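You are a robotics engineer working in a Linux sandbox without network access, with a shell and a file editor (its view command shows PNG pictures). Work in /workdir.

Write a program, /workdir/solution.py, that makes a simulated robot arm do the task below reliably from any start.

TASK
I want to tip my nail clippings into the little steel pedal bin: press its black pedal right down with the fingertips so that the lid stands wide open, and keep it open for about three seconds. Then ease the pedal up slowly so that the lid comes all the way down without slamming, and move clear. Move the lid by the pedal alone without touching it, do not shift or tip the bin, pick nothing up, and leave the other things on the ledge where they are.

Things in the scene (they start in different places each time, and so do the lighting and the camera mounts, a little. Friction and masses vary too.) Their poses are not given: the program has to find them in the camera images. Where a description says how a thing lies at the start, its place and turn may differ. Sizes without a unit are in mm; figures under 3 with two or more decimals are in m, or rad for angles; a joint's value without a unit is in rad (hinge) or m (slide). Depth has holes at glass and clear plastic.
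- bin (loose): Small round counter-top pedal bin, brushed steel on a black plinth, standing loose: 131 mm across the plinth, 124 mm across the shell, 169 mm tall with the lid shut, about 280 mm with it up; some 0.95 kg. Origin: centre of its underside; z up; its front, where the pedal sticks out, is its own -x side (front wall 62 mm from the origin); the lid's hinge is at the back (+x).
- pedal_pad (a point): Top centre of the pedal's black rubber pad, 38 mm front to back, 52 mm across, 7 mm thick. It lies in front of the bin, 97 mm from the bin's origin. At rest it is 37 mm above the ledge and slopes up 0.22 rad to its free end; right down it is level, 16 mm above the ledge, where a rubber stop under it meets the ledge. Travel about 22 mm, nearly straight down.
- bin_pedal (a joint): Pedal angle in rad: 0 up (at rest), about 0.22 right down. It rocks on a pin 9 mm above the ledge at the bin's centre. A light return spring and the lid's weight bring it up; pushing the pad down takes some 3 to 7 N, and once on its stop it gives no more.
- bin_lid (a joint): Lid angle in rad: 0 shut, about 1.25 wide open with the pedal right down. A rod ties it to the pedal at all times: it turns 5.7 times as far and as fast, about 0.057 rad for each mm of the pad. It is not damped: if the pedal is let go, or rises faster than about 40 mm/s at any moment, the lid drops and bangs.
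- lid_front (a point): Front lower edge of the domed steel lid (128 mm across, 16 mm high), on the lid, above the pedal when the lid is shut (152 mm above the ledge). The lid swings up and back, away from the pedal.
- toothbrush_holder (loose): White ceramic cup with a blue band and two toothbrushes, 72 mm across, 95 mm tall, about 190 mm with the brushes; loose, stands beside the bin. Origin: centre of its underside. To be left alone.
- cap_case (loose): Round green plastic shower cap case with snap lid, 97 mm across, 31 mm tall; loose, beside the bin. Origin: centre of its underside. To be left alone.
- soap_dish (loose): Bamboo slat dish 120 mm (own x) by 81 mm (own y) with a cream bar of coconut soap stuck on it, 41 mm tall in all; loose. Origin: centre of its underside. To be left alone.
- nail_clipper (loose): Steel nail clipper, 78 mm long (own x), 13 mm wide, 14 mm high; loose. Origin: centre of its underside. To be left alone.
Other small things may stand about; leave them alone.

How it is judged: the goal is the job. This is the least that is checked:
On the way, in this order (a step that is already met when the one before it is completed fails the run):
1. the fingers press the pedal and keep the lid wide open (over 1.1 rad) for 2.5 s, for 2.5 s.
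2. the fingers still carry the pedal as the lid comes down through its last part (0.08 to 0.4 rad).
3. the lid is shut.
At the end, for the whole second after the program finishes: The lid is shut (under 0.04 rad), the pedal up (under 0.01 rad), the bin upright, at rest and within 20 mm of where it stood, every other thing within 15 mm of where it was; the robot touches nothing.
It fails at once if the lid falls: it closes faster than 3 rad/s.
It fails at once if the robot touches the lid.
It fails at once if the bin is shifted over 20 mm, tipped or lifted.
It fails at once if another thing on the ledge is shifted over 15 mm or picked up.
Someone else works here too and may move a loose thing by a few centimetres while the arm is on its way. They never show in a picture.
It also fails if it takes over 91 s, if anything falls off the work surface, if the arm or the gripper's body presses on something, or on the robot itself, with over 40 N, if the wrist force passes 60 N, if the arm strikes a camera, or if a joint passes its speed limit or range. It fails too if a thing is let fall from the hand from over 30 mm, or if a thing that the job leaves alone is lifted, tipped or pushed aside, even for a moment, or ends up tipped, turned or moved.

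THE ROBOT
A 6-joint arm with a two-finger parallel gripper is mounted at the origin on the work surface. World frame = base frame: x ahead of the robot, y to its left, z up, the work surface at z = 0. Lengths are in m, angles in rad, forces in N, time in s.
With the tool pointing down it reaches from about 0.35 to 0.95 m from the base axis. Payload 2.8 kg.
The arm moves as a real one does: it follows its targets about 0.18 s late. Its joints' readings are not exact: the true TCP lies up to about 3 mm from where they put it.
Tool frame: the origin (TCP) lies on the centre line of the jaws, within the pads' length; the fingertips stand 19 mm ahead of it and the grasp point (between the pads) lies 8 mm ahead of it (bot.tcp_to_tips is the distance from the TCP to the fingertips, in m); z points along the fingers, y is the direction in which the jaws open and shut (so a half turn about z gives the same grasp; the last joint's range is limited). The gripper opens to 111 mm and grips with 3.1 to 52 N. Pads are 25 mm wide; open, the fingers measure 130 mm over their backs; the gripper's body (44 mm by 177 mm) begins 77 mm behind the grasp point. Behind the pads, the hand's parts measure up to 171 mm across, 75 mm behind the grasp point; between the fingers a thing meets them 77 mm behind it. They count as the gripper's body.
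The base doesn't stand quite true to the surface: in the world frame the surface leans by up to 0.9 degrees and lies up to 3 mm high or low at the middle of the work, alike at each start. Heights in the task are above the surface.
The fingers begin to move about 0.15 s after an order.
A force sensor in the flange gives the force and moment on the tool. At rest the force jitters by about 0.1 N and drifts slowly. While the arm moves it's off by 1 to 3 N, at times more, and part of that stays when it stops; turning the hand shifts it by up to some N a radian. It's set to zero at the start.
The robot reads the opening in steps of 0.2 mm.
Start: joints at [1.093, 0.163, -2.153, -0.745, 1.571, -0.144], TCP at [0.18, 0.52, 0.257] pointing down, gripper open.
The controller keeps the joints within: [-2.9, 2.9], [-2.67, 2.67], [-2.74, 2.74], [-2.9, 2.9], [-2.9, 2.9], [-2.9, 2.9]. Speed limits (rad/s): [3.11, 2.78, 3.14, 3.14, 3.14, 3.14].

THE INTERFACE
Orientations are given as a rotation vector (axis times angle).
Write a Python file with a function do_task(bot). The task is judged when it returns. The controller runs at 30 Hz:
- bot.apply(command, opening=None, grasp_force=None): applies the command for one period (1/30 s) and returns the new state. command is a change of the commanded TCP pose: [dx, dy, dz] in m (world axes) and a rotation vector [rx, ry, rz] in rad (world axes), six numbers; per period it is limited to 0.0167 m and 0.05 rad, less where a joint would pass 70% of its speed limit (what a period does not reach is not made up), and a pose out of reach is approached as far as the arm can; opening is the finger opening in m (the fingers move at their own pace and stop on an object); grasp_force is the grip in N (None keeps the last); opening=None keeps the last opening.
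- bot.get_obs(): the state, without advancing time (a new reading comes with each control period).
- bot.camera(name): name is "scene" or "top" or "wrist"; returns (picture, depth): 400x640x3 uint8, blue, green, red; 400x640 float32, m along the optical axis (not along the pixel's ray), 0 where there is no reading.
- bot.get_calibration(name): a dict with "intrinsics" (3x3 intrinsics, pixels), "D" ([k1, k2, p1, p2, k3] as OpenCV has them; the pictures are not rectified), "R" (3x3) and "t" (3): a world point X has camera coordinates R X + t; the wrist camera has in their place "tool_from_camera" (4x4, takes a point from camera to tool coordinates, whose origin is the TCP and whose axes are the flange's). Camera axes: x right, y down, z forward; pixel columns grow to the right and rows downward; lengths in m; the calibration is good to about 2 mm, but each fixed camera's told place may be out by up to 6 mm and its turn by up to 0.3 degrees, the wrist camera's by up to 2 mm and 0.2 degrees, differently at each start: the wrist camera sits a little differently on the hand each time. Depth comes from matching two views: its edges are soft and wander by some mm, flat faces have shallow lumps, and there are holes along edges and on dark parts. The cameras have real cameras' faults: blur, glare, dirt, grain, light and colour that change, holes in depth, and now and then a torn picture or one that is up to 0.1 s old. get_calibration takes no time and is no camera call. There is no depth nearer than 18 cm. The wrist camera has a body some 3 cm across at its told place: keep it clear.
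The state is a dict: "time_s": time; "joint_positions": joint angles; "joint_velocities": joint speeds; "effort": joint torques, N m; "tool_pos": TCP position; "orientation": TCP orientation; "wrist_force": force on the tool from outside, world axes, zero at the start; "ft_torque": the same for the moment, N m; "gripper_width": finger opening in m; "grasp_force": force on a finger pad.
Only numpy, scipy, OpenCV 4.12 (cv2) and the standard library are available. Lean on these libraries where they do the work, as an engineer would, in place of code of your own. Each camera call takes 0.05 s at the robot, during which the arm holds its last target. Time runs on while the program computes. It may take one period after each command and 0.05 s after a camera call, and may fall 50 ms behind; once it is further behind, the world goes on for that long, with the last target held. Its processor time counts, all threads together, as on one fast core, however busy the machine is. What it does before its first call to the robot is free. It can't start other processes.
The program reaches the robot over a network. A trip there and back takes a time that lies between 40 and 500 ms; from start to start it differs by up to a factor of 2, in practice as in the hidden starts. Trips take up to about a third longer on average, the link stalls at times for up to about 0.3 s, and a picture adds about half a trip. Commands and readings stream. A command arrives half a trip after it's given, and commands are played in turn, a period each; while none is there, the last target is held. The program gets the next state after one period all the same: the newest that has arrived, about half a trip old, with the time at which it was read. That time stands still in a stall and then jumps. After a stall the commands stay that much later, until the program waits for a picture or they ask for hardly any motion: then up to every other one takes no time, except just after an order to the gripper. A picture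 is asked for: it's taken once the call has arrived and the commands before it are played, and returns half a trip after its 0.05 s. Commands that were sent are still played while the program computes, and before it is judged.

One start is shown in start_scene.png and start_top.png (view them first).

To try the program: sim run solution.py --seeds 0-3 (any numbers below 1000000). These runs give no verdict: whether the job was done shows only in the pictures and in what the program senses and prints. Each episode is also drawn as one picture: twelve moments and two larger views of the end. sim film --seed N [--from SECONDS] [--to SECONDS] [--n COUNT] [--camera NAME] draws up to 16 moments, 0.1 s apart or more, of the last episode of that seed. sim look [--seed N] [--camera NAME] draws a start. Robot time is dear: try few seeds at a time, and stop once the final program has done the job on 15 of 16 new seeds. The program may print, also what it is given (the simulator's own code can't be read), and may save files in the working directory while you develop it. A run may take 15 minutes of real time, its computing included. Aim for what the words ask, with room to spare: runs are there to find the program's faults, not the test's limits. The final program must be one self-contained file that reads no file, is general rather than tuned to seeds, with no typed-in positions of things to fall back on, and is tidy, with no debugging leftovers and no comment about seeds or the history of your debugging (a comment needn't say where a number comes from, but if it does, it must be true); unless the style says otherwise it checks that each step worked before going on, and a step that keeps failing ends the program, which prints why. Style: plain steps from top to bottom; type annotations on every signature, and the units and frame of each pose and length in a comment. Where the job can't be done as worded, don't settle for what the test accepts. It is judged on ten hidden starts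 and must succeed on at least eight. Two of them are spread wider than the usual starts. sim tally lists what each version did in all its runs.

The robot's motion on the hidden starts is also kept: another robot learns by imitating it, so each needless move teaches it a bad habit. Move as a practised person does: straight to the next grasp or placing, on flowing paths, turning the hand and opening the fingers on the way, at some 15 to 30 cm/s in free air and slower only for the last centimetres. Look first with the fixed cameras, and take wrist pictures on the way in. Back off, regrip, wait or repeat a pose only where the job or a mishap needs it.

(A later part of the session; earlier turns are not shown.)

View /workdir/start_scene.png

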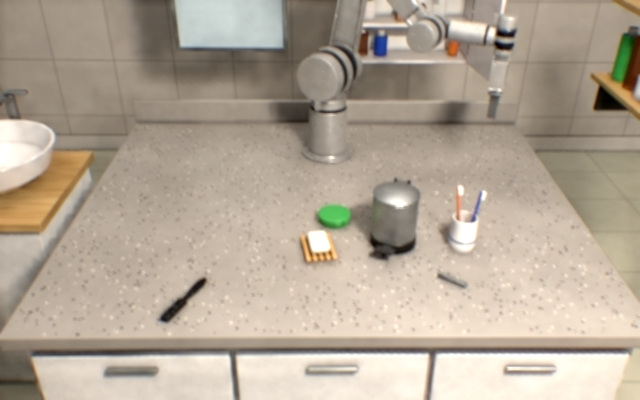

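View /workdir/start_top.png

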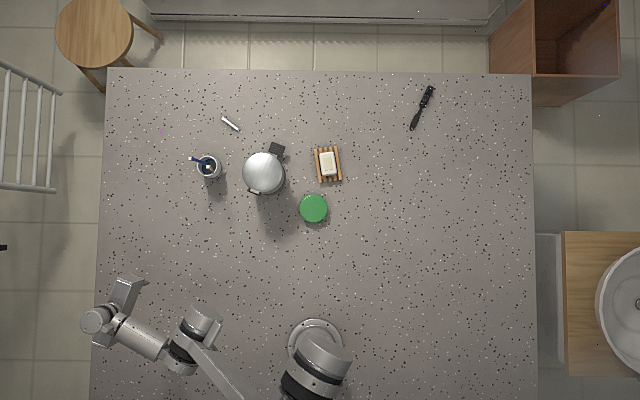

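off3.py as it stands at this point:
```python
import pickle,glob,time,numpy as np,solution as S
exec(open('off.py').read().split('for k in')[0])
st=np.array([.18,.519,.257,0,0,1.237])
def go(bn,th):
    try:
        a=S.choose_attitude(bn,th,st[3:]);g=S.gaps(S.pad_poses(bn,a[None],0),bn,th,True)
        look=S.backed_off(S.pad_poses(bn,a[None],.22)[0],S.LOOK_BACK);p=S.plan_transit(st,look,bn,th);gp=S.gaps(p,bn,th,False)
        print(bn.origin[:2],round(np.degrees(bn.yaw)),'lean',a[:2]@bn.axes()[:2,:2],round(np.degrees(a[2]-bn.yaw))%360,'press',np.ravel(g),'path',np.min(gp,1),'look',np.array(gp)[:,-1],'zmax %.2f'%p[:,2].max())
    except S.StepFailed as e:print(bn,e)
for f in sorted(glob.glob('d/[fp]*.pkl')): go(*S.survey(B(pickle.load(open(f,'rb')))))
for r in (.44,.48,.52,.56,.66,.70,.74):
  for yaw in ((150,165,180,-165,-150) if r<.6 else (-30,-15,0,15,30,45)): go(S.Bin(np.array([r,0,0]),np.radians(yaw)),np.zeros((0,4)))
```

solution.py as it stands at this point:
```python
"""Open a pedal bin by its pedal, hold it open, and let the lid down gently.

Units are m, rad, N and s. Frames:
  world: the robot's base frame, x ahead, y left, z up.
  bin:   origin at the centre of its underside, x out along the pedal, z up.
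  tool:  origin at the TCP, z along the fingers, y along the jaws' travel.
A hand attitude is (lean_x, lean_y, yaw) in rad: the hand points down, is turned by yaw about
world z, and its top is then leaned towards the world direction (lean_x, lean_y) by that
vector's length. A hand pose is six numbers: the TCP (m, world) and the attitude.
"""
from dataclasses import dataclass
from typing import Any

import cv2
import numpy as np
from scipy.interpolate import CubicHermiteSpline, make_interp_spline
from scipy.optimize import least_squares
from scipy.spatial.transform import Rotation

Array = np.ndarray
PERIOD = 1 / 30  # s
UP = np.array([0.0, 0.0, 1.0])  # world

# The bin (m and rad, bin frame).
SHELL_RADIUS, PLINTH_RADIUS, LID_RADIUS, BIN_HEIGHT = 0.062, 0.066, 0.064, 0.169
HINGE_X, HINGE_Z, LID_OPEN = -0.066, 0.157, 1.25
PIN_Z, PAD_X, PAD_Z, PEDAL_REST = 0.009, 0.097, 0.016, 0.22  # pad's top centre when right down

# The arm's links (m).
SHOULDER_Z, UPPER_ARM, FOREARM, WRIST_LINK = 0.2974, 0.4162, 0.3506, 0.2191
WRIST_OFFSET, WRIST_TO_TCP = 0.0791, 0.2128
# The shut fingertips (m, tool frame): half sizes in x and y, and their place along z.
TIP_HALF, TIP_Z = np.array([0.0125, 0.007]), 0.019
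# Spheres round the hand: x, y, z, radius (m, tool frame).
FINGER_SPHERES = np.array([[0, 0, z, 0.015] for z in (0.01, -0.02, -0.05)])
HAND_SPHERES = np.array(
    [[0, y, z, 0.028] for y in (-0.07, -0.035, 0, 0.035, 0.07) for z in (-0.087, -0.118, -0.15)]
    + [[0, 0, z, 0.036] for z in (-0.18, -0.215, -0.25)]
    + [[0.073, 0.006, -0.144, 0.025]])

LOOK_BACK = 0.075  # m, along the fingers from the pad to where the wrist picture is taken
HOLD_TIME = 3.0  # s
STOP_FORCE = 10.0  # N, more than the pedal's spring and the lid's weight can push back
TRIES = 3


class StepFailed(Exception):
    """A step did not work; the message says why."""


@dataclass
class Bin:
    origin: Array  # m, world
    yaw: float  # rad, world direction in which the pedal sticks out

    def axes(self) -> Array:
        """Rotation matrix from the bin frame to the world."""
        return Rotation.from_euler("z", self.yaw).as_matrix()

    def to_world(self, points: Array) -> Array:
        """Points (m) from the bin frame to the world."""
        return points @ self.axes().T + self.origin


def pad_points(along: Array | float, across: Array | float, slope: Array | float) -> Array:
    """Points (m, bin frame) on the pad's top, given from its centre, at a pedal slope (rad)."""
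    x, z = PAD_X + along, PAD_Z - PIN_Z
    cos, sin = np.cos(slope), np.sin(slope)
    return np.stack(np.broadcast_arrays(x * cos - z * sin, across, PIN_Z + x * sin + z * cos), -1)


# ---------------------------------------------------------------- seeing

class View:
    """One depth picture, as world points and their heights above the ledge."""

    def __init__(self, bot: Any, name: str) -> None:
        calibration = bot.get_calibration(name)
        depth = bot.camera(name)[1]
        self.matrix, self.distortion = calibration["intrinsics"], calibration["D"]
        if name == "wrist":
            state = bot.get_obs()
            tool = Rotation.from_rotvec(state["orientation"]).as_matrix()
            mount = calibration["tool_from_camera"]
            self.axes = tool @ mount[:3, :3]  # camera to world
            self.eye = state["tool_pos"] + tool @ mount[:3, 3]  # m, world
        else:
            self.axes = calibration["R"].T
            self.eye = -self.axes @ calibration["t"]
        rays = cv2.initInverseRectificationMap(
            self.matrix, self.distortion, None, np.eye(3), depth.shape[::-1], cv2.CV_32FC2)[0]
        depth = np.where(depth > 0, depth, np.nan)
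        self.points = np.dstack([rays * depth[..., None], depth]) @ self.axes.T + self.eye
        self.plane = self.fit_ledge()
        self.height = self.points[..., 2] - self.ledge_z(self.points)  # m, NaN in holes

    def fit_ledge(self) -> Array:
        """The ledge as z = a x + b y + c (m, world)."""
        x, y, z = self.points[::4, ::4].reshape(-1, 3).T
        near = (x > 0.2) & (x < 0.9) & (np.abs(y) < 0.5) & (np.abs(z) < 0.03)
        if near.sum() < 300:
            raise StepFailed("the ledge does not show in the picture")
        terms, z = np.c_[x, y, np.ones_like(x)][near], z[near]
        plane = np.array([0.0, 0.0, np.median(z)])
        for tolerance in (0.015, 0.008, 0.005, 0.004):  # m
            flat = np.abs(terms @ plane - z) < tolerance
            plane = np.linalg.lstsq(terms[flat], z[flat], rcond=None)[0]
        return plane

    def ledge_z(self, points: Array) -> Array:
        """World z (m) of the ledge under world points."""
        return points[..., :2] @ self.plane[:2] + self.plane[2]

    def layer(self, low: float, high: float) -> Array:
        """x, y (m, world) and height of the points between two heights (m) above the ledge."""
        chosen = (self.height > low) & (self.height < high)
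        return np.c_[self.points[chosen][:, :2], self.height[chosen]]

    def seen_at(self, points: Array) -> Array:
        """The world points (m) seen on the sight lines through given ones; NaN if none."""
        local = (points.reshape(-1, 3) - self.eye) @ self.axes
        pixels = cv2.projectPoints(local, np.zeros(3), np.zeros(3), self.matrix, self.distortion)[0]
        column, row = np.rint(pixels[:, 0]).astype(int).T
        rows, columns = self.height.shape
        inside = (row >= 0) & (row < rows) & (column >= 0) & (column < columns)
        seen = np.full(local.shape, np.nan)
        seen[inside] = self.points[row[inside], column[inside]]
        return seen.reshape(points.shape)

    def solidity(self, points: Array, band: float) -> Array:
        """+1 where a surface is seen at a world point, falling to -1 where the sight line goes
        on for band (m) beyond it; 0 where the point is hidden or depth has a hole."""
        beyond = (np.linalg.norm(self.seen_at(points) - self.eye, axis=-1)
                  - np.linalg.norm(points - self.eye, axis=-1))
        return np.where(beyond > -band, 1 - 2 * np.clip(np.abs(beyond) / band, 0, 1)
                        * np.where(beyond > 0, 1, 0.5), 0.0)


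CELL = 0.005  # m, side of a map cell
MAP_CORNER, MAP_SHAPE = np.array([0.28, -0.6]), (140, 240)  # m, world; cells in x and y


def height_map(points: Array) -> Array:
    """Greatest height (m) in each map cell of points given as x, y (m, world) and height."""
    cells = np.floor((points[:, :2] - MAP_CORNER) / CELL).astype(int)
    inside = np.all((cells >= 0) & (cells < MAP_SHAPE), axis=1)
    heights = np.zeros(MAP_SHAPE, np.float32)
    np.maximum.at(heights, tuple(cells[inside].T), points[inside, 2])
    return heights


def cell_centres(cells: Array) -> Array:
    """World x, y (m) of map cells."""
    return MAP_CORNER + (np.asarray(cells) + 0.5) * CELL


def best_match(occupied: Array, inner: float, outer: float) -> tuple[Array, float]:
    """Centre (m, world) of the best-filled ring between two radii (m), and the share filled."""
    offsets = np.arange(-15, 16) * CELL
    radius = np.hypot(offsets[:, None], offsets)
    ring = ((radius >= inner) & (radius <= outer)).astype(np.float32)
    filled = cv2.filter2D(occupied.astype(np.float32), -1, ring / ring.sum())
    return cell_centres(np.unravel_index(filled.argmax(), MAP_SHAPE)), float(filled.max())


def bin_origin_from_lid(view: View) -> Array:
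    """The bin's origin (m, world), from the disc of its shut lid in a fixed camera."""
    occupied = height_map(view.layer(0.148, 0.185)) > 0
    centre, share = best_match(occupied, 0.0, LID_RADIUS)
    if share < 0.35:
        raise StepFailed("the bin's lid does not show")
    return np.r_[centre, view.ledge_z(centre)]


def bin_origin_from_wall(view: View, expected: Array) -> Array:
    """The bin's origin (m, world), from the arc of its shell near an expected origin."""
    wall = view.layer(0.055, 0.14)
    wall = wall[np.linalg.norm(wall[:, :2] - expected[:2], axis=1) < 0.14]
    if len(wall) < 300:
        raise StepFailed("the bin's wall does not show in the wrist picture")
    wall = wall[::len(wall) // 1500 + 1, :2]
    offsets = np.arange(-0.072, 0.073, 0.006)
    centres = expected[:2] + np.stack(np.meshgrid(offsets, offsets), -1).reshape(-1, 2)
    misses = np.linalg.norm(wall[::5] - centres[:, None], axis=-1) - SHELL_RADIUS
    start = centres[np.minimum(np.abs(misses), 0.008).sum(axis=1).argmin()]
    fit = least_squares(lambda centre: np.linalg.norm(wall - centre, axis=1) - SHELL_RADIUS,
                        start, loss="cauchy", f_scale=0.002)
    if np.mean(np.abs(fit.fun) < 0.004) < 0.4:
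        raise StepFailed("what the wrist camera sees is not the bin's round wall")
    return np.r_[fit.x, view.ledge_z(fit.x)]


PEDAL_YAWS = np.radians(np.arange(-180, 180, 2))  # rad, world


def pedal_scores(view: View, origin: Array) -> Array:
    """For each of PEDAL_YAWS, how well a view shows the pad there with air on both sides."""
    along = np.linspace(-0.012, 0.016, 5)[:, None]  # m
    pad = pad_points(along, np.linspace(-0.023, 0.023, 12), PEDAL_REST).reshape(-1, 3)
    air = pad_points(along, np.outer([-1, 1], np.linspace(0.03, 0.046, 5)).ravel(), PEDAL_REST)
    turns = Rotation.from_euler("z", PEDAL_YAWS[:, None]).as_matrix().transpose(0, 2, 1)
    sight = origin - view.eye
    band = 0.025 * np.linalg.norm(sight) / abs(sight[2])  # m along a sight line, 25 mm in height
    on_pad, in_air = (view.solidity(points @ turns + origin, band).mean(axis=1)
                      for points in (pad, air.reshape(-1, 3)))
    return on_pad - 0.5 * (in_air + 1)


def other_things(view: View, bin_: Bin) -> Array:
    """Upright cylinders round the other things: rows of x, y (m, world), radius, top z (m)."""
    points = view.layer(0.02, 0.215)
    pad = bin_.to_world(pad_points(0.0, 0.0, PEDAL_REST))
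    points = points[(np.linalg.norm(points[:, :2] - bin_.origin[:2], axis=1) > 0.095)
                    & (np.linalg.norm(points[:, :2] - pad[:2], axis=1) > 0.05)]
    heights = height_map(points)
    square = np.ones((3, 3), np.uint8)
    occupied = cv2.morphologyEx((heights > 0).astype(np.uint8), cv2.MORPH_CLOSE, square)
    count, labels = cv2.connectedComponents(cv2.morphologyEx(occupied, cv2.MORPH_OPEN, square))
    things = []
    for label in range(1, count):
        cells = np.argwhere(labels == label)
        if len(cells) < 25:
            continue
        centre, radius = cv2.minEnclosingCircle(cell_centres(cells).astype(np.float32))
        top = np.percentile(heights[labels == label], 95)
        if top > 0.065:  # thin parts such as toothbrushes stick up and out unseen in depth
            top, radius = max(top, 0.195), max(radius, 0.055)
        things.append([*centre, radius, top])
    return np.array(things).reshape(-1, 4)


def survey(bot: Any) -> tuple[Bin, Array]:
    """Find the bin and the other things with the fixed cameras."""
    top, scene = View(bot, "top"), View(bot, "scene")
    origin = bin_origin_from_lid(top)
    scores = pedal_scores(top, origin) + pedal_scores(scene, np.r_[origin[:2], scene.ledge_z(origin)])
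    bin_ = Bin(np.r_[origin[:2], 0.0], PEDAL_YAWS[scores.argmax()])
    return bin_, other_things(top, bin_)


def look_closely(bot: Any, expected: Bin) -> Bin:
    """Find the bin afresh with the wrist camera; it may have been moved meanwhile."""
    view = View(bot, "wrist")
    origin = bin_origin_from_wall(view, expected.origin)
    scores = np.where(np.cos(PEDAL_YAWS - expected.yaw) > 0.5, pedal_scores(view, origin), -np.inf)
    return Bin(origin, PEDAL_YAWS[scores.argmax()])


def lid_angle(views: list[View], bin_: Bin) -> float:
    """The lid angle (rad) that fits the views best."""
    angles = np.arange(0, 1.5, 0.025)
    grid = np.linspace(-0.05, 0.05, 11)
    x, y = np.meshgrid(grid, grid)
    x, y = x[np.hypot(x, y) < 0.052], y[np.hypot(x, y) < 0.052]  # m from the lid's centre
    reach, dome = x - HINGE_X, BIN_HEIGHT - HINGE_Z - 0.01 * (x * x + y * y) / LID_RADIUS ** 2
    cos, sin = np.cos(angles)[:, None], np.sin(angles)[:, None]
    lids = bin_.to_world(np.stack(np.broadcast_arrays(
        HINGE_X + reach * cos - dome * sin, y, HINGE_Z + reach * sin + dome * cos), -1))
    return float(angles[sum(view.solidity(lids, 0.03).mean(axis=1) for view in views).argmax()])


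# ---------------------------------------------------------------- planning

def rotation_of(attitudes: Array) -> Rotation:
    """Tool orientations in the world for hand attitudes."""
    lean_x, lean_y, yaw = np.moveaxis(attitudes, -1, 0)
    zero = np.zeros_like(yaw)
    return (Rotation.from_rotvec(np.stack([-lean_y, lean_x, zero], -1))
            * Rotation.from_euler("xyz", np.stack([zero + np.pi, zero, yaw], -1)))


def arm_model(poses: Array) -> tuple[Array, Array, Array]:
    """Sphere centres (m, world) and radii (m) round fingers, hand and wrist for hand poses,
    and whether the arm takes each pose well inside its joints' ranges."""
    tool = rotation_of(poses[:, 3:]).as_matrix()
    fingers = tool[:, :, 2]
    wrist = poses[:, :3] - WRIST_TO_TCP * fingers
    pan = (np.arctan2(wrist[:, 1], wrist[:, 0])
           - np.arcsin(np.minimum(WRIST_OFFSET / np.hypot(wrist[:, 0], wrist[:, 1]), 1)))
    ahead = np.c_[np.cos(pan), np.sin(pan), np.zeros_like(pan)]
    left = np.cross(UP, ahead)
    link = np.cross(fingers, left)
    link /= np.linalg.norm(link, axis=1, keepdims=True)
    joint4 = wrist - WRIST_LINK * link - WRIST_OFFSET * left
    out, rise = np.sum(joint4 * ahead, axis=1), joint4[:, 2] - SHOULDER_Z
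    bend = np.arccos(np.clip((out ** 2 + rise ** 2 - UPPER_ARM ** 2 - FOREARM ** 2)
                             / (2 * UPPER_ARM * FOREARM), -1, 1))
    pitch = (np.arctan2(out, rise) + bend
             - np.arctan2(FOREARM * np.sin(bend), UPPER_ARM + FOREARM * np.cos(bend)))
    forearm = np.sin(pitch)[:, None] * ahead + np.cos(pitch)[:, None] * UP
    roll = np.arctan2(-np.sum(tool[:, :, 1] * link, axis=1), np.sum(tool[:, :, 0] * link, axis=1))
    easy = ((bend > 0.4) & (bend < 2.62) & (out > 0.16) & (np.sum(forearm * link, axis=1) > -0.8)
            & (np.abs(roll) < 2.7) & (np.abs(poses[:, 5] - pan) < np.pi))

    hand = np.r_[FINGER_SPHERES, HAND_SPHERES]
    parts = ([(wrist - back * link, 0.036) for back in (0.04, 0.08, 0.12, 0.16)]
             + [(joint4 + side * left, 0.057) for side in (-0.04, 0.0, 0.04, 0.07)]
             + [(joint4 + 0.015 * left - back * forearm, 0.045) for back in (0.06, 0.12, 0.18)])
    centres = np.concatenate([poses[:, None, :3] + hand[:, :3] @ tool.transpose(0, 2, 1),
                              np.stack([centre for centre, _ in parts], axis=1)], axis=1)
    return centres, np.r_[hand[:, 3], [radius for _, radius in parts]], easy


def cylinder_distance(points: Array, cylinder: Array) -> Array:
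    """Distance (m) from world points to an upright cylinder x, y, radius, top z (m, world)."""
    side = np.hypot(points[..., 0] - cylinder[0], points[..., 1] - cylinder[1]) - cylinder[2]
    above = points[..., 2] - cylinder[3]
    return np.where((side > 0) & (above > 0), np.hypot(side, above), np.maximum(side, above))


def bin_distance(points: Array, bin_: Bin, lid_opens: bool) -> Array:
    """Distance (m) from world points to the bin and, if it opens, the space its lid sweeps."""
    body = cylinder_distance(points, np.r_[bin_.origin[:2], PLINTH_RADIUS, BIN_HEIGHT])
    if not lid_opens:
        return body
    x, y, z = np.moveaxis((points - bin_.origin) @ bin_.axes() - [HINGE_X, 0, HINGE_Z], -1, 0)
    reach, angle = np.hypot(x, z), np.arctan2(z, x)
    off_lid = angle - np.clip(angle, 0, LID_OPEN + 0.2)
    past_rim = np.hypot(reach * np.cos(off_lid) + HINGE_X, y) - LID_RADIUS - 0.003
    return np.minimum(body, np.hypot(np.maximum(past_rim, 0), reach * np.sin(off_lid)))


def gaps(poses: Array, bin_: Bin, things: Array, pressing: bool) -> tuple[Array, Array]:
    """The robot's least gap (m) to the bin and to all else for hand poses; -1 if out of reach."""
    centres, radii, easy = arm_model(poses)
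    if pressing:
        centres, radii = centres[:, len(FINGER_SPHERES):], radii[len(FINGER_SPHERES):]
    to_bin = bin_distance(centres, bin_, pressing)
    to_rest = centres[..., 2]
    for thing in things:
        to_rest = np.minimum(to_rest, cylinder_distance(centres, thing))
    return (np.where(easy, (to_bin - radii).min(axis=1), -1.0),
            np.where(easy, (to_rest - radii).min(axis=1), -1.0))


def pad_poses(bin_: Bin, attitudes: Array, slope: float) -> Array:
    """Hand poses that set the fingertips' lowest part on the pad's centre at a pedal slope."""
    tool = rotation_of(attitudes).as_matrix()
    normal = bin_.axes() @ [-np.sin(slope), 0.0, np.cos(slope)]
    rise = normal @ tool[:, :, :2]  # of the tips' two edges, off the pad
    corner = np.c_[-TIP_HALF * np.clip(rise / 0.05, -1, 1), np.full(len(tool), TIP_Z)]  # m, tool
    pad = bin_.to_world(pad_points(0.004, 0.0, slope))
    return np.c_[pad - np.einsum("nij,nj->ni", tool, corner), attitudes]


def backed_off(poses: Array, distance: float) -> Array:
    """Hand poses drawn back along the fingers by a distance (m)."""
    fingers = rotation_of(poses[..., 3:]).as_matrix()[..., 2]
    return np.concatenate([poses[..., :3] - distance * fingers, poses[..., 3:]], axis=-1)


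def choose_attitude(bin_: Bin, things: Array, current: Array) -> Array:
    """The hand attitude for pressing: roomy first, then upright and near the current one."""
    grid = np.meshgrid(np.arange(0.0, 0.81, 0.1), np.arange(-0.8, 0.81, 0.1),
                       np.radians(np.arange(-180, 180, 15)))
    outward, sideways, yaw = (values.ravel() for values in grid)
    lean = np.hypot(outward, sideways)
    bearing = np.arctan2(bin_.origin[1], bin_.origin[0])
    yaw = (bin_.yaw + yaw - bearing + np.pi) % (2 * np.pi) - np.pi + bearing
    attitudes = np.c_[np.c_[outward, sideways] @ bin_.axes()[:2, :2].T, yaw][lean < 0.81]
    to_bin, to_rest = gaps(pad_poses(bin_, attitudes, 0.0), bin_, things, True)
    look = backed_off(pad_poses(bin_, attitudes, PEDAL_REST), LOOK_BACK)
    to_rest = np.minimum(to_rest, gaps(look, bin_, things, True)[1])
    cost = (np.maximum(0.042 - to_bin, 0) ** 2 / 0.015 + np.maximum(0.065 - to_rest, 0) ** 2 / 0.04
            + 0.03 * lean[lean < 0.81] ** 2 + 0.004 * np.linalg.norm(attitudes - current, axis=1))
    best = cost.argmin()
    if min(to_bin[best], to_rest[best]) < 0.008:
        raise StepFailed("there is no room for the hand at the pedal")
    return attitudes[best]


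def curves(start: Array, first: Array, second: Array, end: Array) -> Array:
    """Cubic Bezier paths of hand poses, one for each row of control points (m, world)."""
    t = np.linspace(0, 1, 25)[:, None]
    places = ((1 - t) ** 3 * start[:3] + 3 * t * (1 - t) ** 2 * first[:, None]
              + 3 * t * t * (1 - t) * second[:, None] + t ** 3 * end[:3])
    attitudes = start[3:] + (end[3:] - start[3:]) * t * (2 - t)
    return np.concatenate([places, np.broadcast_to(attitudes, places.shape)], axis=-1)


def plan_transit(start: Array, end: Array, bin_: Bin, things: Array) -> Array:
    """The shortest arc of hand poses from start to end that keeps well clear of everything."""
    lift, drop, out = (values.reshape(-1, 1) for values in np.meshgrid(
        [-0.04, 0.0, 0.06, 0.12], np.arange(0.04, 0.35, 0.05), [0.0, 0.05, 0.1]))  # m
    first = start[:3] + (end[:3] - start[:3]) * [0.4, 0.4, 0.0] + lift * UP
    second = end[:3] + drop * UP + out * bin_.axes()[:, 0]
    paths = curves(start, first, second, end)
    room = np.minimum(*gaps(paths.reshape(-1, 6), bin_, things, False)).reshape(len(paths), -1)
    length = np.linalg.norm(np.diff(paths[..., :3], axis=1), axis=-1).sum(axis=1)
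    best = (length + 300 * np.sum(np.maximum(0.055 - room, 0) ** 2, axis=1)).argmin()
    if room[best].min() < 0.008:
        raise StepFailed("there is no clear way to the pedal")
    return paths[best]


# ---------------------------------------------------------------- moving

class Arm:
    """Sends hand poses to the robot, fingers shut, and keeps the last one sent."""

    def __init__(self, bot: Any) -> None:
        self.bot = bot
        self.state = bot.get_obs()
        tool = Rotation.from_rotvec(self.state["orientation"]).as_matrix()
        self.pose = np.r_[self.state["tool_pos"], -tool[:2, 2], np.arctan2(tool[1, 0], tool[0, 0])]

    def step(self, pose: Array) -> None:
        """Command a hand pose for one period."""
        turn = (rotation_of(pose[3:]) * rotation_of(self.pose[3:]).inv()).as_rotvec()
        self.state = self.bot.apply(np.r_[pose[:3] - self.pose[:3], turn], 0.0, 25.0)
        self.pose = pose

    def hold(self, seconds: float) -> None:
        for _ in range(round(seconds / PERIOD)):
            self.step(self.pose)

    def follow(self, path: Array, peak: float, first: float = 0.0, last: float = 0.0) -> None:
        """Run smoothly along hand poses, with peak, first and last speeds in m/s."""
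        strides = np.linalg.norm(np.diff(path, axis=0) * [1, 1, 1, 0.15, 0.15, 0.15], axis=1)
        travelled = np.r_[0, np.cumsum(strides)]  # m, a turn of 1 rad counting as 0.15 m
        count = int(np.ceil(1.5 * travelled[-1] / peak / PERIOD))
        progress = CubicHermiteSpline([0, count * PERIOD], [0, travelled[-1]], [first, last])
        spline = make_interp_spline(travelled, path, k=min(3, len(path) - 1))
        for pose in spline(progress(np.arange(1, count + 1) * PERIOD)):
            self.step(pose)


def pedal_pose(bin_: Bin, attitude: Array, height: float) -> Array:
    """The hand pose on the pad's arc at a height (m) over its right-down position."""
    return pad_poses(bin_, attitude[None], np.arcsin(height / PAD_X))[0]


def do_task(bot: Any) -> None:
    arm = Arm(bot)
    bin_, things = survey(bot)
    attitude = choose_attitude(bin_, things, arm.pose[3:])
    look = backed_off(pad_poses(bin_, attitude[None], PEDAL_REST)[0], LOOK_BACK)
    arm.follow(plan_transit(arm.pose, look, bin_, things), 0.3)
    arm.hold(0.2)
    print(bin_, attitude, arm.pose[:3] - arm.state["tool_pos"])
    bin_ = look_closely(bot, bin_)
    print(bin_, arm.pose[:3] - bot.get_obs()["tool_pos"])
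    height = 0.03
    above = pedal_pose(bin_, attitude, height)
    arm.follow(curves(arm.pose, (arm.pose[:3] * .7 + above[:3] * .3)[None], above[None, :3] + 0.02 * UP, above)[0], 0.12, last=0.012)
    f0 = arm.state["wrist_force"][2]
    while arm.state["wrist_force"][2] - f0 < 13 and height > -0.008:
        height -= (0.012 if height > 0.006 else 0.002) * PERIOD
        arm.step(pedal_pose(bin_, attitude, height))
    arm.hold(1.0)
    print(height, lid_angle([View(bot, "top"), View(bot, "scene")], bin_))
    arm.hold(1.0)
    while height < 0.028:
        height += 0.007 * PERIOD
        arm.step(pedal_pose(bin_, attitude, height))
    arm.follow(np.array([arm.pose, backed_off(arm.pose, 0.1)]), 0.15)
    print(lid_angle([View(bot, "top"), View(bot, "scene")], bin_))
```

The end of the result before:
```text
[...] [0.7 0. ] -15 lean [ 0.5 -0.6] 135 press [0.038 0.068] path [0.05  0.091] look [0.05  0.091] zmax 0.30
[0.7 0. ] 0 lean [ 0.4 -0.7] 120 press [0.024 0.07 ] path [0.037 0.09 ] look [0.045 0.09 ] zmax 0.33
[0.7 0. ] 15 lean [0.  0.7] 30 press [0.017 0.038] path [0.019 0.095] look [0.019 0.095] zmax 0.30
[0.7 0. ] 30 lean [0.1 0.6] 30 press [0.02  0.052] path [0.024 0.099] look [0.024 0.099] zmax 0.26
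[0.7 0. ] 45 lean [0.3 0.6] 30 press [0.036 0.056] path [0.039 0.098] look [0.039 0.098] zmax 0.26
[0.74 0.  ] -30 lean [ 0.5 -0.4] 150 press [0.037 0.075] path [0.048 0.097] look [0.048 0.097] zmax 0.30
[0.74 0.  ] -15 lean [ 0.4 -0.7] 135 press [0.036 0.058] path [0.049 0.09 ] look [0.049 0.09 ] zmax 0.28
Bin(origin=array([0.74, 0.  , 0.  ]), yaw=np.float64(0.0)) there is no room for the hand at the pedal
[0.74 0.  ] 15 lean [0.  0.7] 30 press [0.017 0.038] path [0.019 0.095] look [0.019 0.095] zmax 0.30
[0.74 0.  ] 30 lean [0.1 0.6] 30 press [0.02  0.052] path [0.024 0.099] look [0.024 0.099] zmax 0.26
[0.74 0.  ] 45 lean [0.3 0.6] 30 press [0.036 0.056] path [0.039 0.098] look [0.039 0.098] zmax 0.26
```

```bash
cd /workdir; python3 - <<'E'
s=open('solution.py').read()
a=s.index('def curves');b=s.index('    room = np.minimum(*gaps(paths')
s=s[:a]+'''def curves(start: Array, first: Array, second: Array, end: Array, early: Array | float) -> Array:
    """Cubic Bezier paths of hand poses, one for each row of control points (m, world).
    The hand turns on the way: mostly at first if early is 1, mostly at last if it is -1."""
    t = np.linspace(0, 1, 25)[:, None]
    places = ((1 - t) ** 3 * start[:3] + 3 * t * (1 - t) ** 2 * first[..., None, :]
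              + 3 * t * t * (1 - t) * second[..., None, :] + t ** 3 * end[:3])
    turned = t + np.asarray(early)[..., None] * t * (1 - t)
    return np.concatenate([places, start[3:] + (end[3:] - start[3:]) * turned], axis=-1)


def plan_transit(start: Array, end: Array, bin_: Bin, things: Array) -> Array:
    """The shortest arc of hand poses from start to end that keeps well clear of everything."""
    lift, bow, drop, out, early = (values.reshape(-1, 1) for values in np.meshgrid(
        [0.0, 0.06, 0.12], [0.0, 0.25], [0.05, 0.11, 0.19, 0.3], [0.0, 0.07], [0.9, 0.0, -0.9]))
    on_the_way = start[:3] + (end[:3] - start[:3]) * [0.4, 0.4, 0.0]
    first = on_the_way + lift * UP + bow * on_the_way * [1, 1, 0]
    second = end[:3] + drop * UP + out * bin_.axes()[:, 0]
    paths = curves(start, first, second, end, early)
'''+s[b:]
s=s.replace("best = (length + 300 * np.sum(np.maximum(0.055 - room, 0) ** 2, axis=1)).argmin()","crowding = np.sum(np.maximum(0.055 - room, 0) ** 2, axis=1)\n    best = (length + 300 * crowding - 0.01 * early[:, 0]).argmin()")
s=s.replace("curves(arm.pose, (arm.pose[:3] * .7 + above[:3] * .3)[None], above[None, :3] + 0.02 * UP, above)[0]","curves(arm.pose, (arm.pose[:3] * .7 + above[:3] * .3), above[:3] + 0.02 * UP, above, 0.0)")
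open('solution.py','w').write(s)
E
python3 off3.py
```

```text
[0.552 0.148] -122 lean [0.6 0.1] 210 press [0.04  0.069] path [0.052 0.054] look [0.052 0.1  ] zmax 0.28
[0.578 0.052] -58 lean [ 0.6 -0. ] 150 press [0.04  0.064] path [0.052 0.1  ] look [0.052 0.1  ] zmax 0.30
[ 0.562 -0.022] 32 lean [ 0.7 -0.3] 330 press [0.039 0.06 ] path [0.06 0.09] look [0.06  0.093] zmax 0.26
[0.603 0.218] 178 lean [ 0.5 -0. ] 345 press [0.043 0.07 ] path [0.044 0.103] look [0.044 0.103] zmax 0.26
[ 0.578 -0.002] 152 lean [ 0.4 -0.2] 345 press [0.037 0.083] path [0.039 0.104] look [0.039 0.104] zmax 0.26
[0.618 0.023] -168 lean [0.5 0.5] 225 press [0.037 0.057] path [0.048 0.095] look [0.048 0.095] zmax 0.29
[ 0.573 -0.083] 102 lean [ 0.4 -0. ] 0 press [0.037 0.071] path [0.037 0.105] look [0.037 0.105] zmax 0.26
[ 0.568 -0.127] 120 lean [ 0.4 -0. ] 0 press [0.037 0.067] path [0.037 0.105] look [0.037 0.105] zmax 0.26
[0.588 0.003] -10 lean [0.7 0.1] 30 press [0.043 0.061] path [0.058 0.056] look [0.059 0.096] zmax 0.29
[0.568 0.177] -12 lean [ 0.6 -0.2] 150 press [0.04  0.073] path [0.051 0.07 ] look [0.052 0.099] zmax 0.29
[ 0.483 -0.047] -28 lean [ 0.6 -0.3] 135 press [0.036 0.065] path [0.051 0.059] look [0.053 0.097] zmax 0.29
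[0.542 0.098] 70 lean [0.4 0.4] 15 press [0.041 0.066] path [0.041 0.083] look [0.041 0.087] zmax 0.26
[ 0.618 -0.052] -48 lean [ 0.6 -0. ] 150 press [0.04  0.064] path [0.052 0.1  ] look [0.052 0.1  ] zmax 0.30
[0.583 0.103] -156 lean [0.5 0.5] 225 press [0.037 0.077] path [0.048 0.095] look [0.048 0.095] zmax 0.29
[0.528 0.203] -48 lean [ 0.6 -0. ] 150 press [0.04  0.064] path [0.051 0.1  ] look [0.052 0.1  ] zmax 0.29
[0.647 0.088] -46 lean [ 0.6 -0. ] 150 press [0.04  0.064] path [0.052 0.1  ] look [0.052 0.1  ] zmax 0.30
[ 0.522 -0.002] 160 lean [ 0.3 -0.5] 330 press [0.032 0.035] path [0.037 0.074] look [0.037 0.074] zmax 0.26
Bin(origin=array([ 0.552, -0.012,  0.   ]), yaw=np.float64(-3.036872898470133)) there is no clear way to the pedal
[ 0.528 -0.032] 142 lean [ 0.5 -0.3] 330 press [0.042 0.055] path [0.046 0.1  ] look [0.046 0.1  ] zmax 0.26
Bin(origin=array([0.522, 0.042, 0.   ]), yaw=np.float64(-2.303834612632515)) there is no clear way to the pedal
[0.568 0.042] 70 lean [0.4 0.3] 15 press [0.04  0.075] path [0.04  0.073] look [0.04  0.084] zmax 0.26
[ 0.647 -0.047] 120 lean [ 0.4 -0. ] 0 press [0.037 0.067] path [0.037 0.105] look [0.037 0.105] zmax 0.26
[0.44 0.  ] 150 lean [ 0.3 -0.7] 315 press [0.031 0.057] path [0.044 0.093] look [0.044 0.093] zmax 0.26
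[0.44 0.  ] 165 lean [ 0.  -0.8] 315 press [0.017 0.036] path [0.025 0.091] look [0.025 0.091] zmax 0.26
Bin(origin=array([0.44, 0.  , 0.  ]), yaw=np.float64(3.141592653589793)) there is no room for the hand at the pedal
Bin(origin=array([0.44, 0.  , 0.  ]), yaw=np.float64(-2.8797932657906435)) there is no clear way to the pedal
Bin(origin=array([0.44, 0.  , 0.  ]), yaw=np.float64(-2.6179938779914944)) there is no clear way to the pedal
[0.48 0.  ] 150 lean [ 0.3 -0.5] 345 press [0.035 0.057] path [0.035 0.101] look [0.035 0.101] zmax 0.26
[0.48 0.  ] 165 lean [ 0.2 -0.7] 345 press [0.033 0.035] path [0.032 0.094] look [0.032 0.094] zmax 0.26
Bin(origin=array([0.48, 0.  , 0.  ]), yaw=np.float64(3.141592653589793)) there is no clear way to the pedal
Bin(origin=array([0.48, 0.  , 0.  ]), yaw=np.float64(-2.8797932657906435)) there is no clear way to the pedal
Bin(origin=array([0.48, 0.  , 0.  ]), yaw=np.float64(-2.6179938779914944)) there is no clear way to the pedal
[0.52 0.  ] 150 lean [ 0.4 -0.4] 345 press [0.042 0.066] path [0.041 0.101] look [0.041 0.101] zmax 0.26
[0.52 0.  ] 165 lean [ 0.3 -0.6] 330 press [0.036 0.056] path [0.039 0.098] look [0.039 0.098] zmax 0.26
[0.52 0.  ] 180 lean [ 0.1 -0.7] 330 press [0.025 0.041] path [0.027 0.095] look [0.027 0.095] zmax 0.26
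Bin(origin=array([0.52, 0.  , 0.  ]), yaw=np.float64(-2.8797932657906435)) there is no clear way to the pedal
Bin(origin=array([0.52, 0.  , 0.  ]), yaw=np.float64(-2.6179938779914944)) there is no clear way to the pedal
[0.56 0.  ] 150 lean [ 0.4 -0.2] 345 press [0.037 0.083] path [0.039 0.104] look [0.039 0.104] zmax 0.27
[0.56 0.  ] 165 lean [ 0.4 -0.5] 330 press [0.04  0.066] path [0.045 0.099] look [0.045 0.099] zmax 0.26
Bin(origin=array([0.56, 0.  , 0.  ]), yaw=np.float64(3.141592653589793)) there is no clear way to the pedal
Bin(origin=array([0.56, 0.  , 0.  ]), yaw=np.float64(-2.8797932657906435)) there is no clear way to the pedal
Bin(origin=array([0.56, 0.  , 0.  ]), yaw=np.float64(-2.6179938779914944)) there is no clear way to the pedal
[0.66 0.  ] -30 lean [ 0.6 -0.2] 150 press [0.043 0.073] path [0.052 0.099] look [0.052 0.099] zmax 0.30
[0.66 0.  ] -15 lean [ 0.6 -0.4] 135 press [0.041 0.068] path [0.054 0.095] look [0.054 0.095] zmax 0.30
[0.66 0.  ] 0 lean [ 0.5 -0.6] 315 press [0.031 0.064] path [0.05  0.091] look [0.05  0.091] zmax 0.30
[0.66 0.  ] 15 lean [ 0.4 -0.7] 300 press [0.024 0.06 ] path [0.045 0.09 ] look [0.045 0.09 ] zmax 0.26
[0.66 0.  ] 30 lean [0.1 0.6] 30 press [0.02  0.052] path [0.024 0.099] look [0.024 0.099] zmax 0.26
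[0.66 0.  ] 45 lean [0.3 0.6] 30 press [0.034 0.056] path [0.039 0.098] look [0.039 0.098] zmax 0.26
[0.7 0. ] -30 lean [ 0.6 -0.1] 150 press [0.039 0.069] path [0.052 0.1  ] look [0.052 0.1  ] zmax 0.30
[0.7 0. ] -15 lean [ 0.5 -0.6] 135 press [0.038 0.068] path [0.05  0.091] look [0.05  0.091] zmax 0.30
[0.7 0. ] 0 lean [ 0.4 -0.7] 120 press [0.024 0.07 ] path [0.045 0.09 ] look [0.045 0.09 ] zmax 0.30
[0.7 0. ] 15 lean [0.  0.7] 30 press [0.017 0.038] path [0.019 0.095] look [0.019 0.095] zmax 0.30
[0.7 0. ] 30 lean [0.1 0.6] 30 press [0.02  0.052] path [0.024 0.099] look [0.024 0.099] zmax 0.26
[0.7 0. ] 45 lean [0.3 0.6] 30 press [0.036 0.056] path [0.039 0.098] look [0.039 0.098] zmax 0.26
[0.74 0.  ] -30 lean [ 0.5 -0.4] 150 press [0.037 0.075] path [0.048 0.097] look [0.048 0.097] zmax 0.30
[0.74 0.  ] -15 lean [ 0.4 -0.7] 135 press [0.036 0.058] path [0.049 0.09 ] look [0.049 0.09 ] zmax 0.30
Bin(origin=array([0.74, 0.  , 0.  ]), yaw=np.float64(0.0)) there is no room for the hand at the pedal
[0.74 0.  ] 15 lean [0.  0.7] 30 press [0.017 0.038] path [0.019 0.095] look [0.019 0.095] zmax 0.30
[0.74 0.  ] 30 lean [0.1 0.6] 30 press [0.02  0.052] path [0.024 0.099] look [0.024 0.099] zmax 0.26
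[0.74 0.  ] 45 lean [0.3 0.6] 30 press [0.036 0.056] path [0.039 0.098] look [0.039 0.098] zmax 0.26
```

```bash
cd /workdir; python3 - <<'E'
s=open('solution.py').read()
def rep(a,b):
    global s
    assert s.count(a)==1,a
    s=s.replace(a,b)
a=s.index('    easy = ((bend');b=s.index('\n    hand = np.r_')
s=s[:a]+'''    fold = np.arccos(np.clip(np.sum(forearm * link, axis=1), -1, 1))
    off_column = np.hypot(out, np.maximum(rise, 0))  # m, of the fourth joint from the base
    slack = np.min([bend - 0.3, 2.7 - bend, 2.7 - fold, 2.82 - np.abs(roll),
                    3.3 - np.abs(poses[:, 5] - pan), (off_column - 0.15) / 0.3], axis=0)
'''+s[b:]
rep("and whether the arm takes each pose well inside its joints' ranges.","and each pose's slack (rad) to the nearest limit of the arm.")
rep("parts]], easy","parts]], slack")
a=s.index('def gaps');b=s.index('def pad_poses')
s=s[:a]+'''def room_at(poses: Array, bin_: Bin, things: Array, pressing: bool) -> Array:
    """Three rows for hand poses: least gap (m) to the bin, to all else, and joint slack (rad)."""
    centres, radii, slack = arm_model(poses)
    if pressing:
        centres, radii = centres[:, len(FINGER_SPHERES):], radii[len(FINGER_SPHERES):]
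    to_bin = bin_distance(centres, bin_, pressing)
    to_rest = centres[..., 2]
    for thing in things:
        to_rest = np.minimum(to_rest, cylinder_distance(centres, thing))
    return np.array([(to_bin - radii).min(axis=1), (to_rest - radii).min(axis=1), slack])


def crowding(room: Array, wanted: list[float]) -> Array:
    """Cost of having less room than wanted (m, m, rad); infinite if there is too little."""
    shortfall = np.maximum(1 - room.T / wanted, 0)
    return np.where(np.all(room.T > LEAST_ROOM, axis=1), shortfall ** 2 @ [1.0, 1.0, 0.5], np.inf)


'''+s[b:]
a=s.index('    to_bin, to_rest = gaps(pad_poses');b=s.index('def curves')
s=s[:a]+'''    look = backed_off(pad_poses(bin_, attitudes, PEDAL_REST), LOOK_BACK)
    room = np.minimum(room_at(pad_poses(bin_, attitudes, 0.0), bin_, things, True),
                      room_at(look, bin_, things, True))
    cost = (crowding(room, [0.042, 0.065, 0.2]) + 0.25 * lean[lean < 0.81] ** 2
            + 0.035 * np.linalg.norm(attitudes - current, axis=1))
    if np.isinf(cost.min()):
        raise StepFailed("there is no room for the hand at the pedal")
    return attitudes[cost.argmin()]


'''+s[b:]
a=s.index('    room = np.minimum(*gaps(paths');b=s.index('# ---------------------------------------------------------------- moving')
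s=s[:a]+'''    room = room_at(paths.reshape(-1, 6), bin_, things, False)
    cost = (np.linalg.norm(np.diff(paths[..., :3], axis=1), axis=-1).sum(axis=1) - 0.01 * early[:, 0]
            + crowding(room, [0.055, 0.055, 0.1]).reshape(len(paths), -1).sum(axis=1))
    if np.isinf(cost.min()):
        raise StepFailed("there is no clear way to the pedal")
    return paths[cost.argmin()]


'''+s[b:]
rep("HOLD_TIME =","LEAST_ROOM = [0.008, 0.008, 0.0]  # m to the bin, m to all else, rad to the arm's limits\nHOLD_TIME =")
open('solution.py','w').write(s)
E
sed -i 's/S.gaps/S.room_at/g' off3.py; python3 off3.py
```

```text
[0.552 0.148] -122 lean [0.6 0.2] 210 press [0.04  0.073 0.24 ] path [0.052 0.084 0.104] look [0.052 0.099 0.208] zmax 0.28
[0.578 0.052] -58 lean [ 0.6 -0. ] 150 press [0.04  0.064 0.819] path [0.052 0.1   0.338] look [0.052 0.1   0.786] zmax 0.30
[ 0.562 -0.022] 32 lean [ 0.7 -0.3] 330 press [0.039 0.06  0.887] path [0.06  0.09  0.538] look [0.06  0.093 0.58 ] zmax 0.26
[0.603 0.218] 178 lean [ 0.4 -0.2] 345 press [0.037 0.083 0.314] path [0.039 0.104 0.171] look [0.039 0.104 0.262] zmax 0.26
[ 0.578 -0.002] 152 lean [ 0.4 -0.3] 345 press [0.04  0.075 0.243] path [0.04  0.102 0.108] look [0.04  0.102 0.171] zmax 0.26
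[0.618 0.023] -168 lean [0.5 0.5] 225 press [0.037 0.057 0.24 ] path [0.048 0.095 0.094] look [0.048 0.095 0.144] zmax 0.26
[ 0.573 -0.083] 102 lean [ 0.4 -0. ] 0 press [0.037 0.071 0.429] path [0.037 0.105 0.346] look [0.037 0.105 0.399] zmax 0.26
[ 0.568 -0.127] 120 lean [ 0.4 -0. ] 0 press [0.037 0.067 0.299] path [0.037 0.105 0.099] look [0.037 0.105 0.197] zmax 0.26
[0.588 0.003] -10 lean [0.7 0.1] 30 press [0.043 0.061 0.783] path [0.058 0.056 0.359] look [0.059 0.096 0.461] zmax 0.29
[0.568 0.177] -12 lean [ 0.6 -0.2] 150 press [0.04  0.073 0.334] path [0.051 0.07  0.31 ] look [0.052 0.099 0.31 ] zmax 0.29
[ 0.483 -0.047] -28 lean [ 0.6 -0.3] 135 press [0.036 0.065 0.429] path [0.051 0.059 0.401] look [0.053 0.097 0.401] zmax 0.29
[0.542 0.098] 70 lean [0.4 0.4] 15 press [0.041 0.066 0.617] path [0.041 0.083 0.544] look [0.041 0.087 0.59 ] zmax 0.26
[ 0.618 -0.052] -48 lean [ 0.6 -0. ] 150 press [0.04  0.064 0.593] path [0.052 0.1   0.362] look [0.052 0.1   0.574] zmax 0.30
[0.583 0.103] -156 lean [0.5 0.6] 225 press [0.041 0.068 0.178] path [0.05  0.091 0.102] look [0.05  0.091 0.185] zmax 0.26
[0.528 0.203] -48 lean [ 0.6 -0. ] 150 press [0.04  0.064 0.884] path [0.051 0.1   0.448] look [0.052 0.1   0.848] zmax 0.29
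[0.647 0.088] -46 lean [ 0.6 -0. ] 150 press [0.04  0.064 0.731] path [0.052 0.1   0.432] look [0.052 0.1   0.706] zmax 0.30
[ 0.522 -0.002] 160 lean [ 0.4 -0.6] 135 press [0.034 0.038 0.123] path [0.044 0.066 0.099] look [0.044 0.066 0.129] zmax 0.26
[ 0.552 -0.012] -174 lean [0.4 0.7] 240 press [0.026 0.05  0.093] path [0.045 0.09  0.099] look [0.045 0.09  0.119] zmax 0.30
[ 0.528 -0.032] 142 lean [ 0.4 -0.3] 330 press [0.033 0.059 0.138] path [0.038 0.102 0.106] look [0.038 0.102 0.137] zmax 0.26
[0.522 0.042] -132 lean [0.6 0.3] 210 press [0.042 0.076 0.164] path [0.053 0.064 0.128] look [0.053 0.097 0.202] zmax 0.29
[0.568 0.042] 70 lean [0.4 0.3] 15 press [0.04  0.075 0.654] path [0.04  0.073 0.544] look [0.04  0.084 0.638] zmax 0.26
[ 0.647 -0.047] 120 lean [ 0.4 -0. ] 0 press [0.037 0.067 0.53 ] path [0.037 0.105 0.331] look [0.037 0.105 0.459] zmax 0.26
[0.44 0.  ] 150 lean [ 0.2 -0.7] 330 press [0.032 0.044 0.134] path [0.034 0.095 0.279] look [0.034 0.095 0.283] zmax 0.26
[0.44 0.  ] 165 lean [ 0.1 -0.8] 330 press [0.029 0.031 0.069] path [0.03  0.09  0.199] look [0.03 0.09 0.21] zmax 0.26
[0.44 0.  ] 180 lean [0.  0.8] 30 press [0.021 0.027 0.016] path [0.023 0.09  0.093] look [0.023 0.09  0.167] zmax 0.32
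[0.44 0.  ] -165 lean [0.1 0.8] 45 press [0.023 0.041 0.133] path [0.032 0.091 0.1  ] look [0.032 0.091 0.299] zmax 0.30
[0.44 0.  ] -150 lean [0.4 0.7] 225 press [0.038 0.058 0.116] path [0.049 0.09  0.113] look [0.049 0.09  0.279] zmax 0.32
[0.48 0.  ] 150 lean [ 0.3 -0.6] 330 press [0.036 0.056 0.129] path [0.039 0.098 0.213] look [0.039 0.098 0.22 ] zmax 0.26
[0.48 0.  ] 165 lean [ 0.2 -0.7] 330 press [0.032 0.044 0.074] path [0.034 0.095 0.126] look [0.034 0.095 0.142] zmax 0.26
[0.48 0.  ] 180 lean [ 0.1 -0.8] 330 press [0.029 0.031 0.043] path [0.03  0.09  0.051] look [0.03  0.09  0.053] zmax 0.30
[0.48 0.  ] -165 lean [0.2 0.7] 30 press [0.032 0.044 0.104] path [0.034 0.095 0.111] look [0.034 0.095 0.231] zmax 0.32
[0.48 0.  ] -150 lean [0.4 0.7] 225 press [0.038 0.058 0.205] path [0.049 0.09  0.102] look [0.049 0.09  0.356] zmax 0.29
[0.52 0.  ] 150 lean [ 0.4 -0.5] 330 press [0.04  0.066 0.155] path [0.045 0.099 0.155] look [0.045 0.099 0.171] zmax 0.26
[0.52 0.  ] 165 lean [ 0.3 -0.7] 315 press [0.031 0.057 0.135] path [0.044 0.093 0.126] look [0.044 0.093 0.152] zmax 0.26
[0.52 0.  ] 180 lean [ 0.1 -0.7] 330 press [0.025 0.041 0.124] path [0.027 0.095 0.085] look [0.027 0.095 0.111] zmax 0.26
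[0.52 0.  ] -165 lean [0.4 0.7] 225 press [0.038 0.058 0.083] path [0.049 0.09  0.111] look [0.049 0.09  0.173] zmax 0.30
[0.52 0.  ] -150 lean [0.5 0.6] 225 press [0.041 0.068 0.178] path [0.05  0.091 0.106] look [0.05  0.091 0.311] zmax 0.29
[0.56 0.  ] 150 lean [ 0.4 -0.4] 345 press [0.042 0.066 0.235] path [0.041 0.101 0.173] look [0.041 0.101 0.209] zmax 0.26
[0.56 0.  ] 165 lean [ 0.3 -0.5] 345 press [0.035 0.057 0.206] path [0.035 0.101 0.102] look [0.035 0.101 0.162] zmax 0.26
[0.56 0.  ] 180 lean [ 0.2 -0.7] 330 press [0.032 0.044 0.213] path [0.034 0.095 0.09 ] look [0.034 0.095 0.142] zmax 0.26
[0.56 0.  ] -165 lean [0.4 0.7] 225 press [0.038 0.058 0.183] path [0.049 0.09  0.092] look [0.049 0.09  0.254] zmax 0.29
[0.56 0.  ] -150 lean [0.5 0.5] 225 press [0.037 0.077 0.227] path [0.048 0.095 0.099] look [0.048 0.095 0.294] zmax 0.26
[0.66 0.  ] -30 lean [ 0.6 -0.2] 150 press [0.043 0.073 0.362] path [0.052 0.099 0.338] look [0.052 0.099 0.338] zmax 0.30
[0.66 0.  ] -15 lean [ 0.6 -0.4] 135 press [0.041 0.068 0.349] path [0.054 0.095 0.241] look [0.054 0.095 0.322] zmax 0.30
[0.66 0.  ] 0 lean [ 0.5 -0.6] 315 press [0.031 0.064 0.567] path [0.05  0.091 0.145] look [0.05  0.091 0.296] zmax 0.30
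[0.66 0.  ] 15 lean [ 0.6 -0.1] 15 press [0.019 0.067 0.571] path [0.052 0.1   0.189] look [0.052 0.1   0.189] zmax 0.26
[0.66 0.  ] 30 lean [0.1 0.6] 30 press [0.02  0.052 1.013] path [0.024 0.099 0.544] look [0.024 0.099 0.934] zmax 0.26
[0.66 0.  ] 45 lean [0.3 0.6] 30 press [0.034 0.056 0.998] path [0.039 0.098 0.544] look [0.039 0.098 0.935] zmax 0.26
[0.7 0. ] -30 lean [ 0.6 -0.1] 150 press [0.039 0.069 0.418] path [0.052 0.1   0.153] look [0.052 0.1   0.204] zmax 0.30
[0.7 0. ] -15 lean [ 0.5 -0.6] 135 press [0.038 0.068 0.279] path [0.05  0.091 0.225] look [0.05  0.091 0.225] zmax 0.30
[0.7 0. ] 0 lean [ 0.4 -0.7] 120 press [0.024 0.07  0.3  ] path [0.045 0.09  0.161] look [0.045 0.09  0.192] zmax 0.30
[0.7 0. ] 15 lean [0.  0.7] 30 press [0.017 0.038 1.197] path [0.019 0.095 0.544] look [0.019 0.095 1.13 ] zmax 0.30
[0.7 0. ] 30 lean [0.1 0.6] 30 press [0.02  0.052 1.154] path [0.024 0.099 0.544] look [0.024 0.099 1.071] zmax 0.26
[0.7 0. ] 45 lean [0.3 0.6] 30 press [0.036 0.056 1.137] path [0.039 0.098 0.544] look [0.039 0.098 1.07 ] zmax 0.26
[0.74 0.  ] -30 lean [ 0.5 -0.4] 150 press [0.037 0.075 0.34 ] path [0.048 0.097 0.292] look [0.048 0.097 0.292] zmax 0.30
[0.74 0.  ] -15 lean [ 0.4 -0.7] 135 press [0.036 0.058 0.264] path [0.049 0.09  0.206] look [0.049 0.09  0.206] zmax 0.30
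[0.74 0.  ] 0 lean [ 0.3 -0.7] 330 press [0.008 0.046 0.44 ] path [0.041 0.093 0.096] look [0.041 0.093 0.149] zmax 0.30
[0.74 0.  ] 15 lean [0.  0.7] 30 press [0.017 0.038 1.04 ] path [0.019 0.095 0.544] look [0.019 0.095 1.119] zmax 0.30
[0.74 0.  ] 30 lean [0.1 0.6] 30 press [0.02  0.052 1.094] path [0.024 0.099 0.544] look [0.024 0.099 1.183] zmax 0.26
[0.74 0.  ] 45 lean [0.3 0.6] 30 press [0.036 0.056 1.114] path [0.039 0.098 0.544] look [0.039 0.098 1.186] zmax 0.26
```

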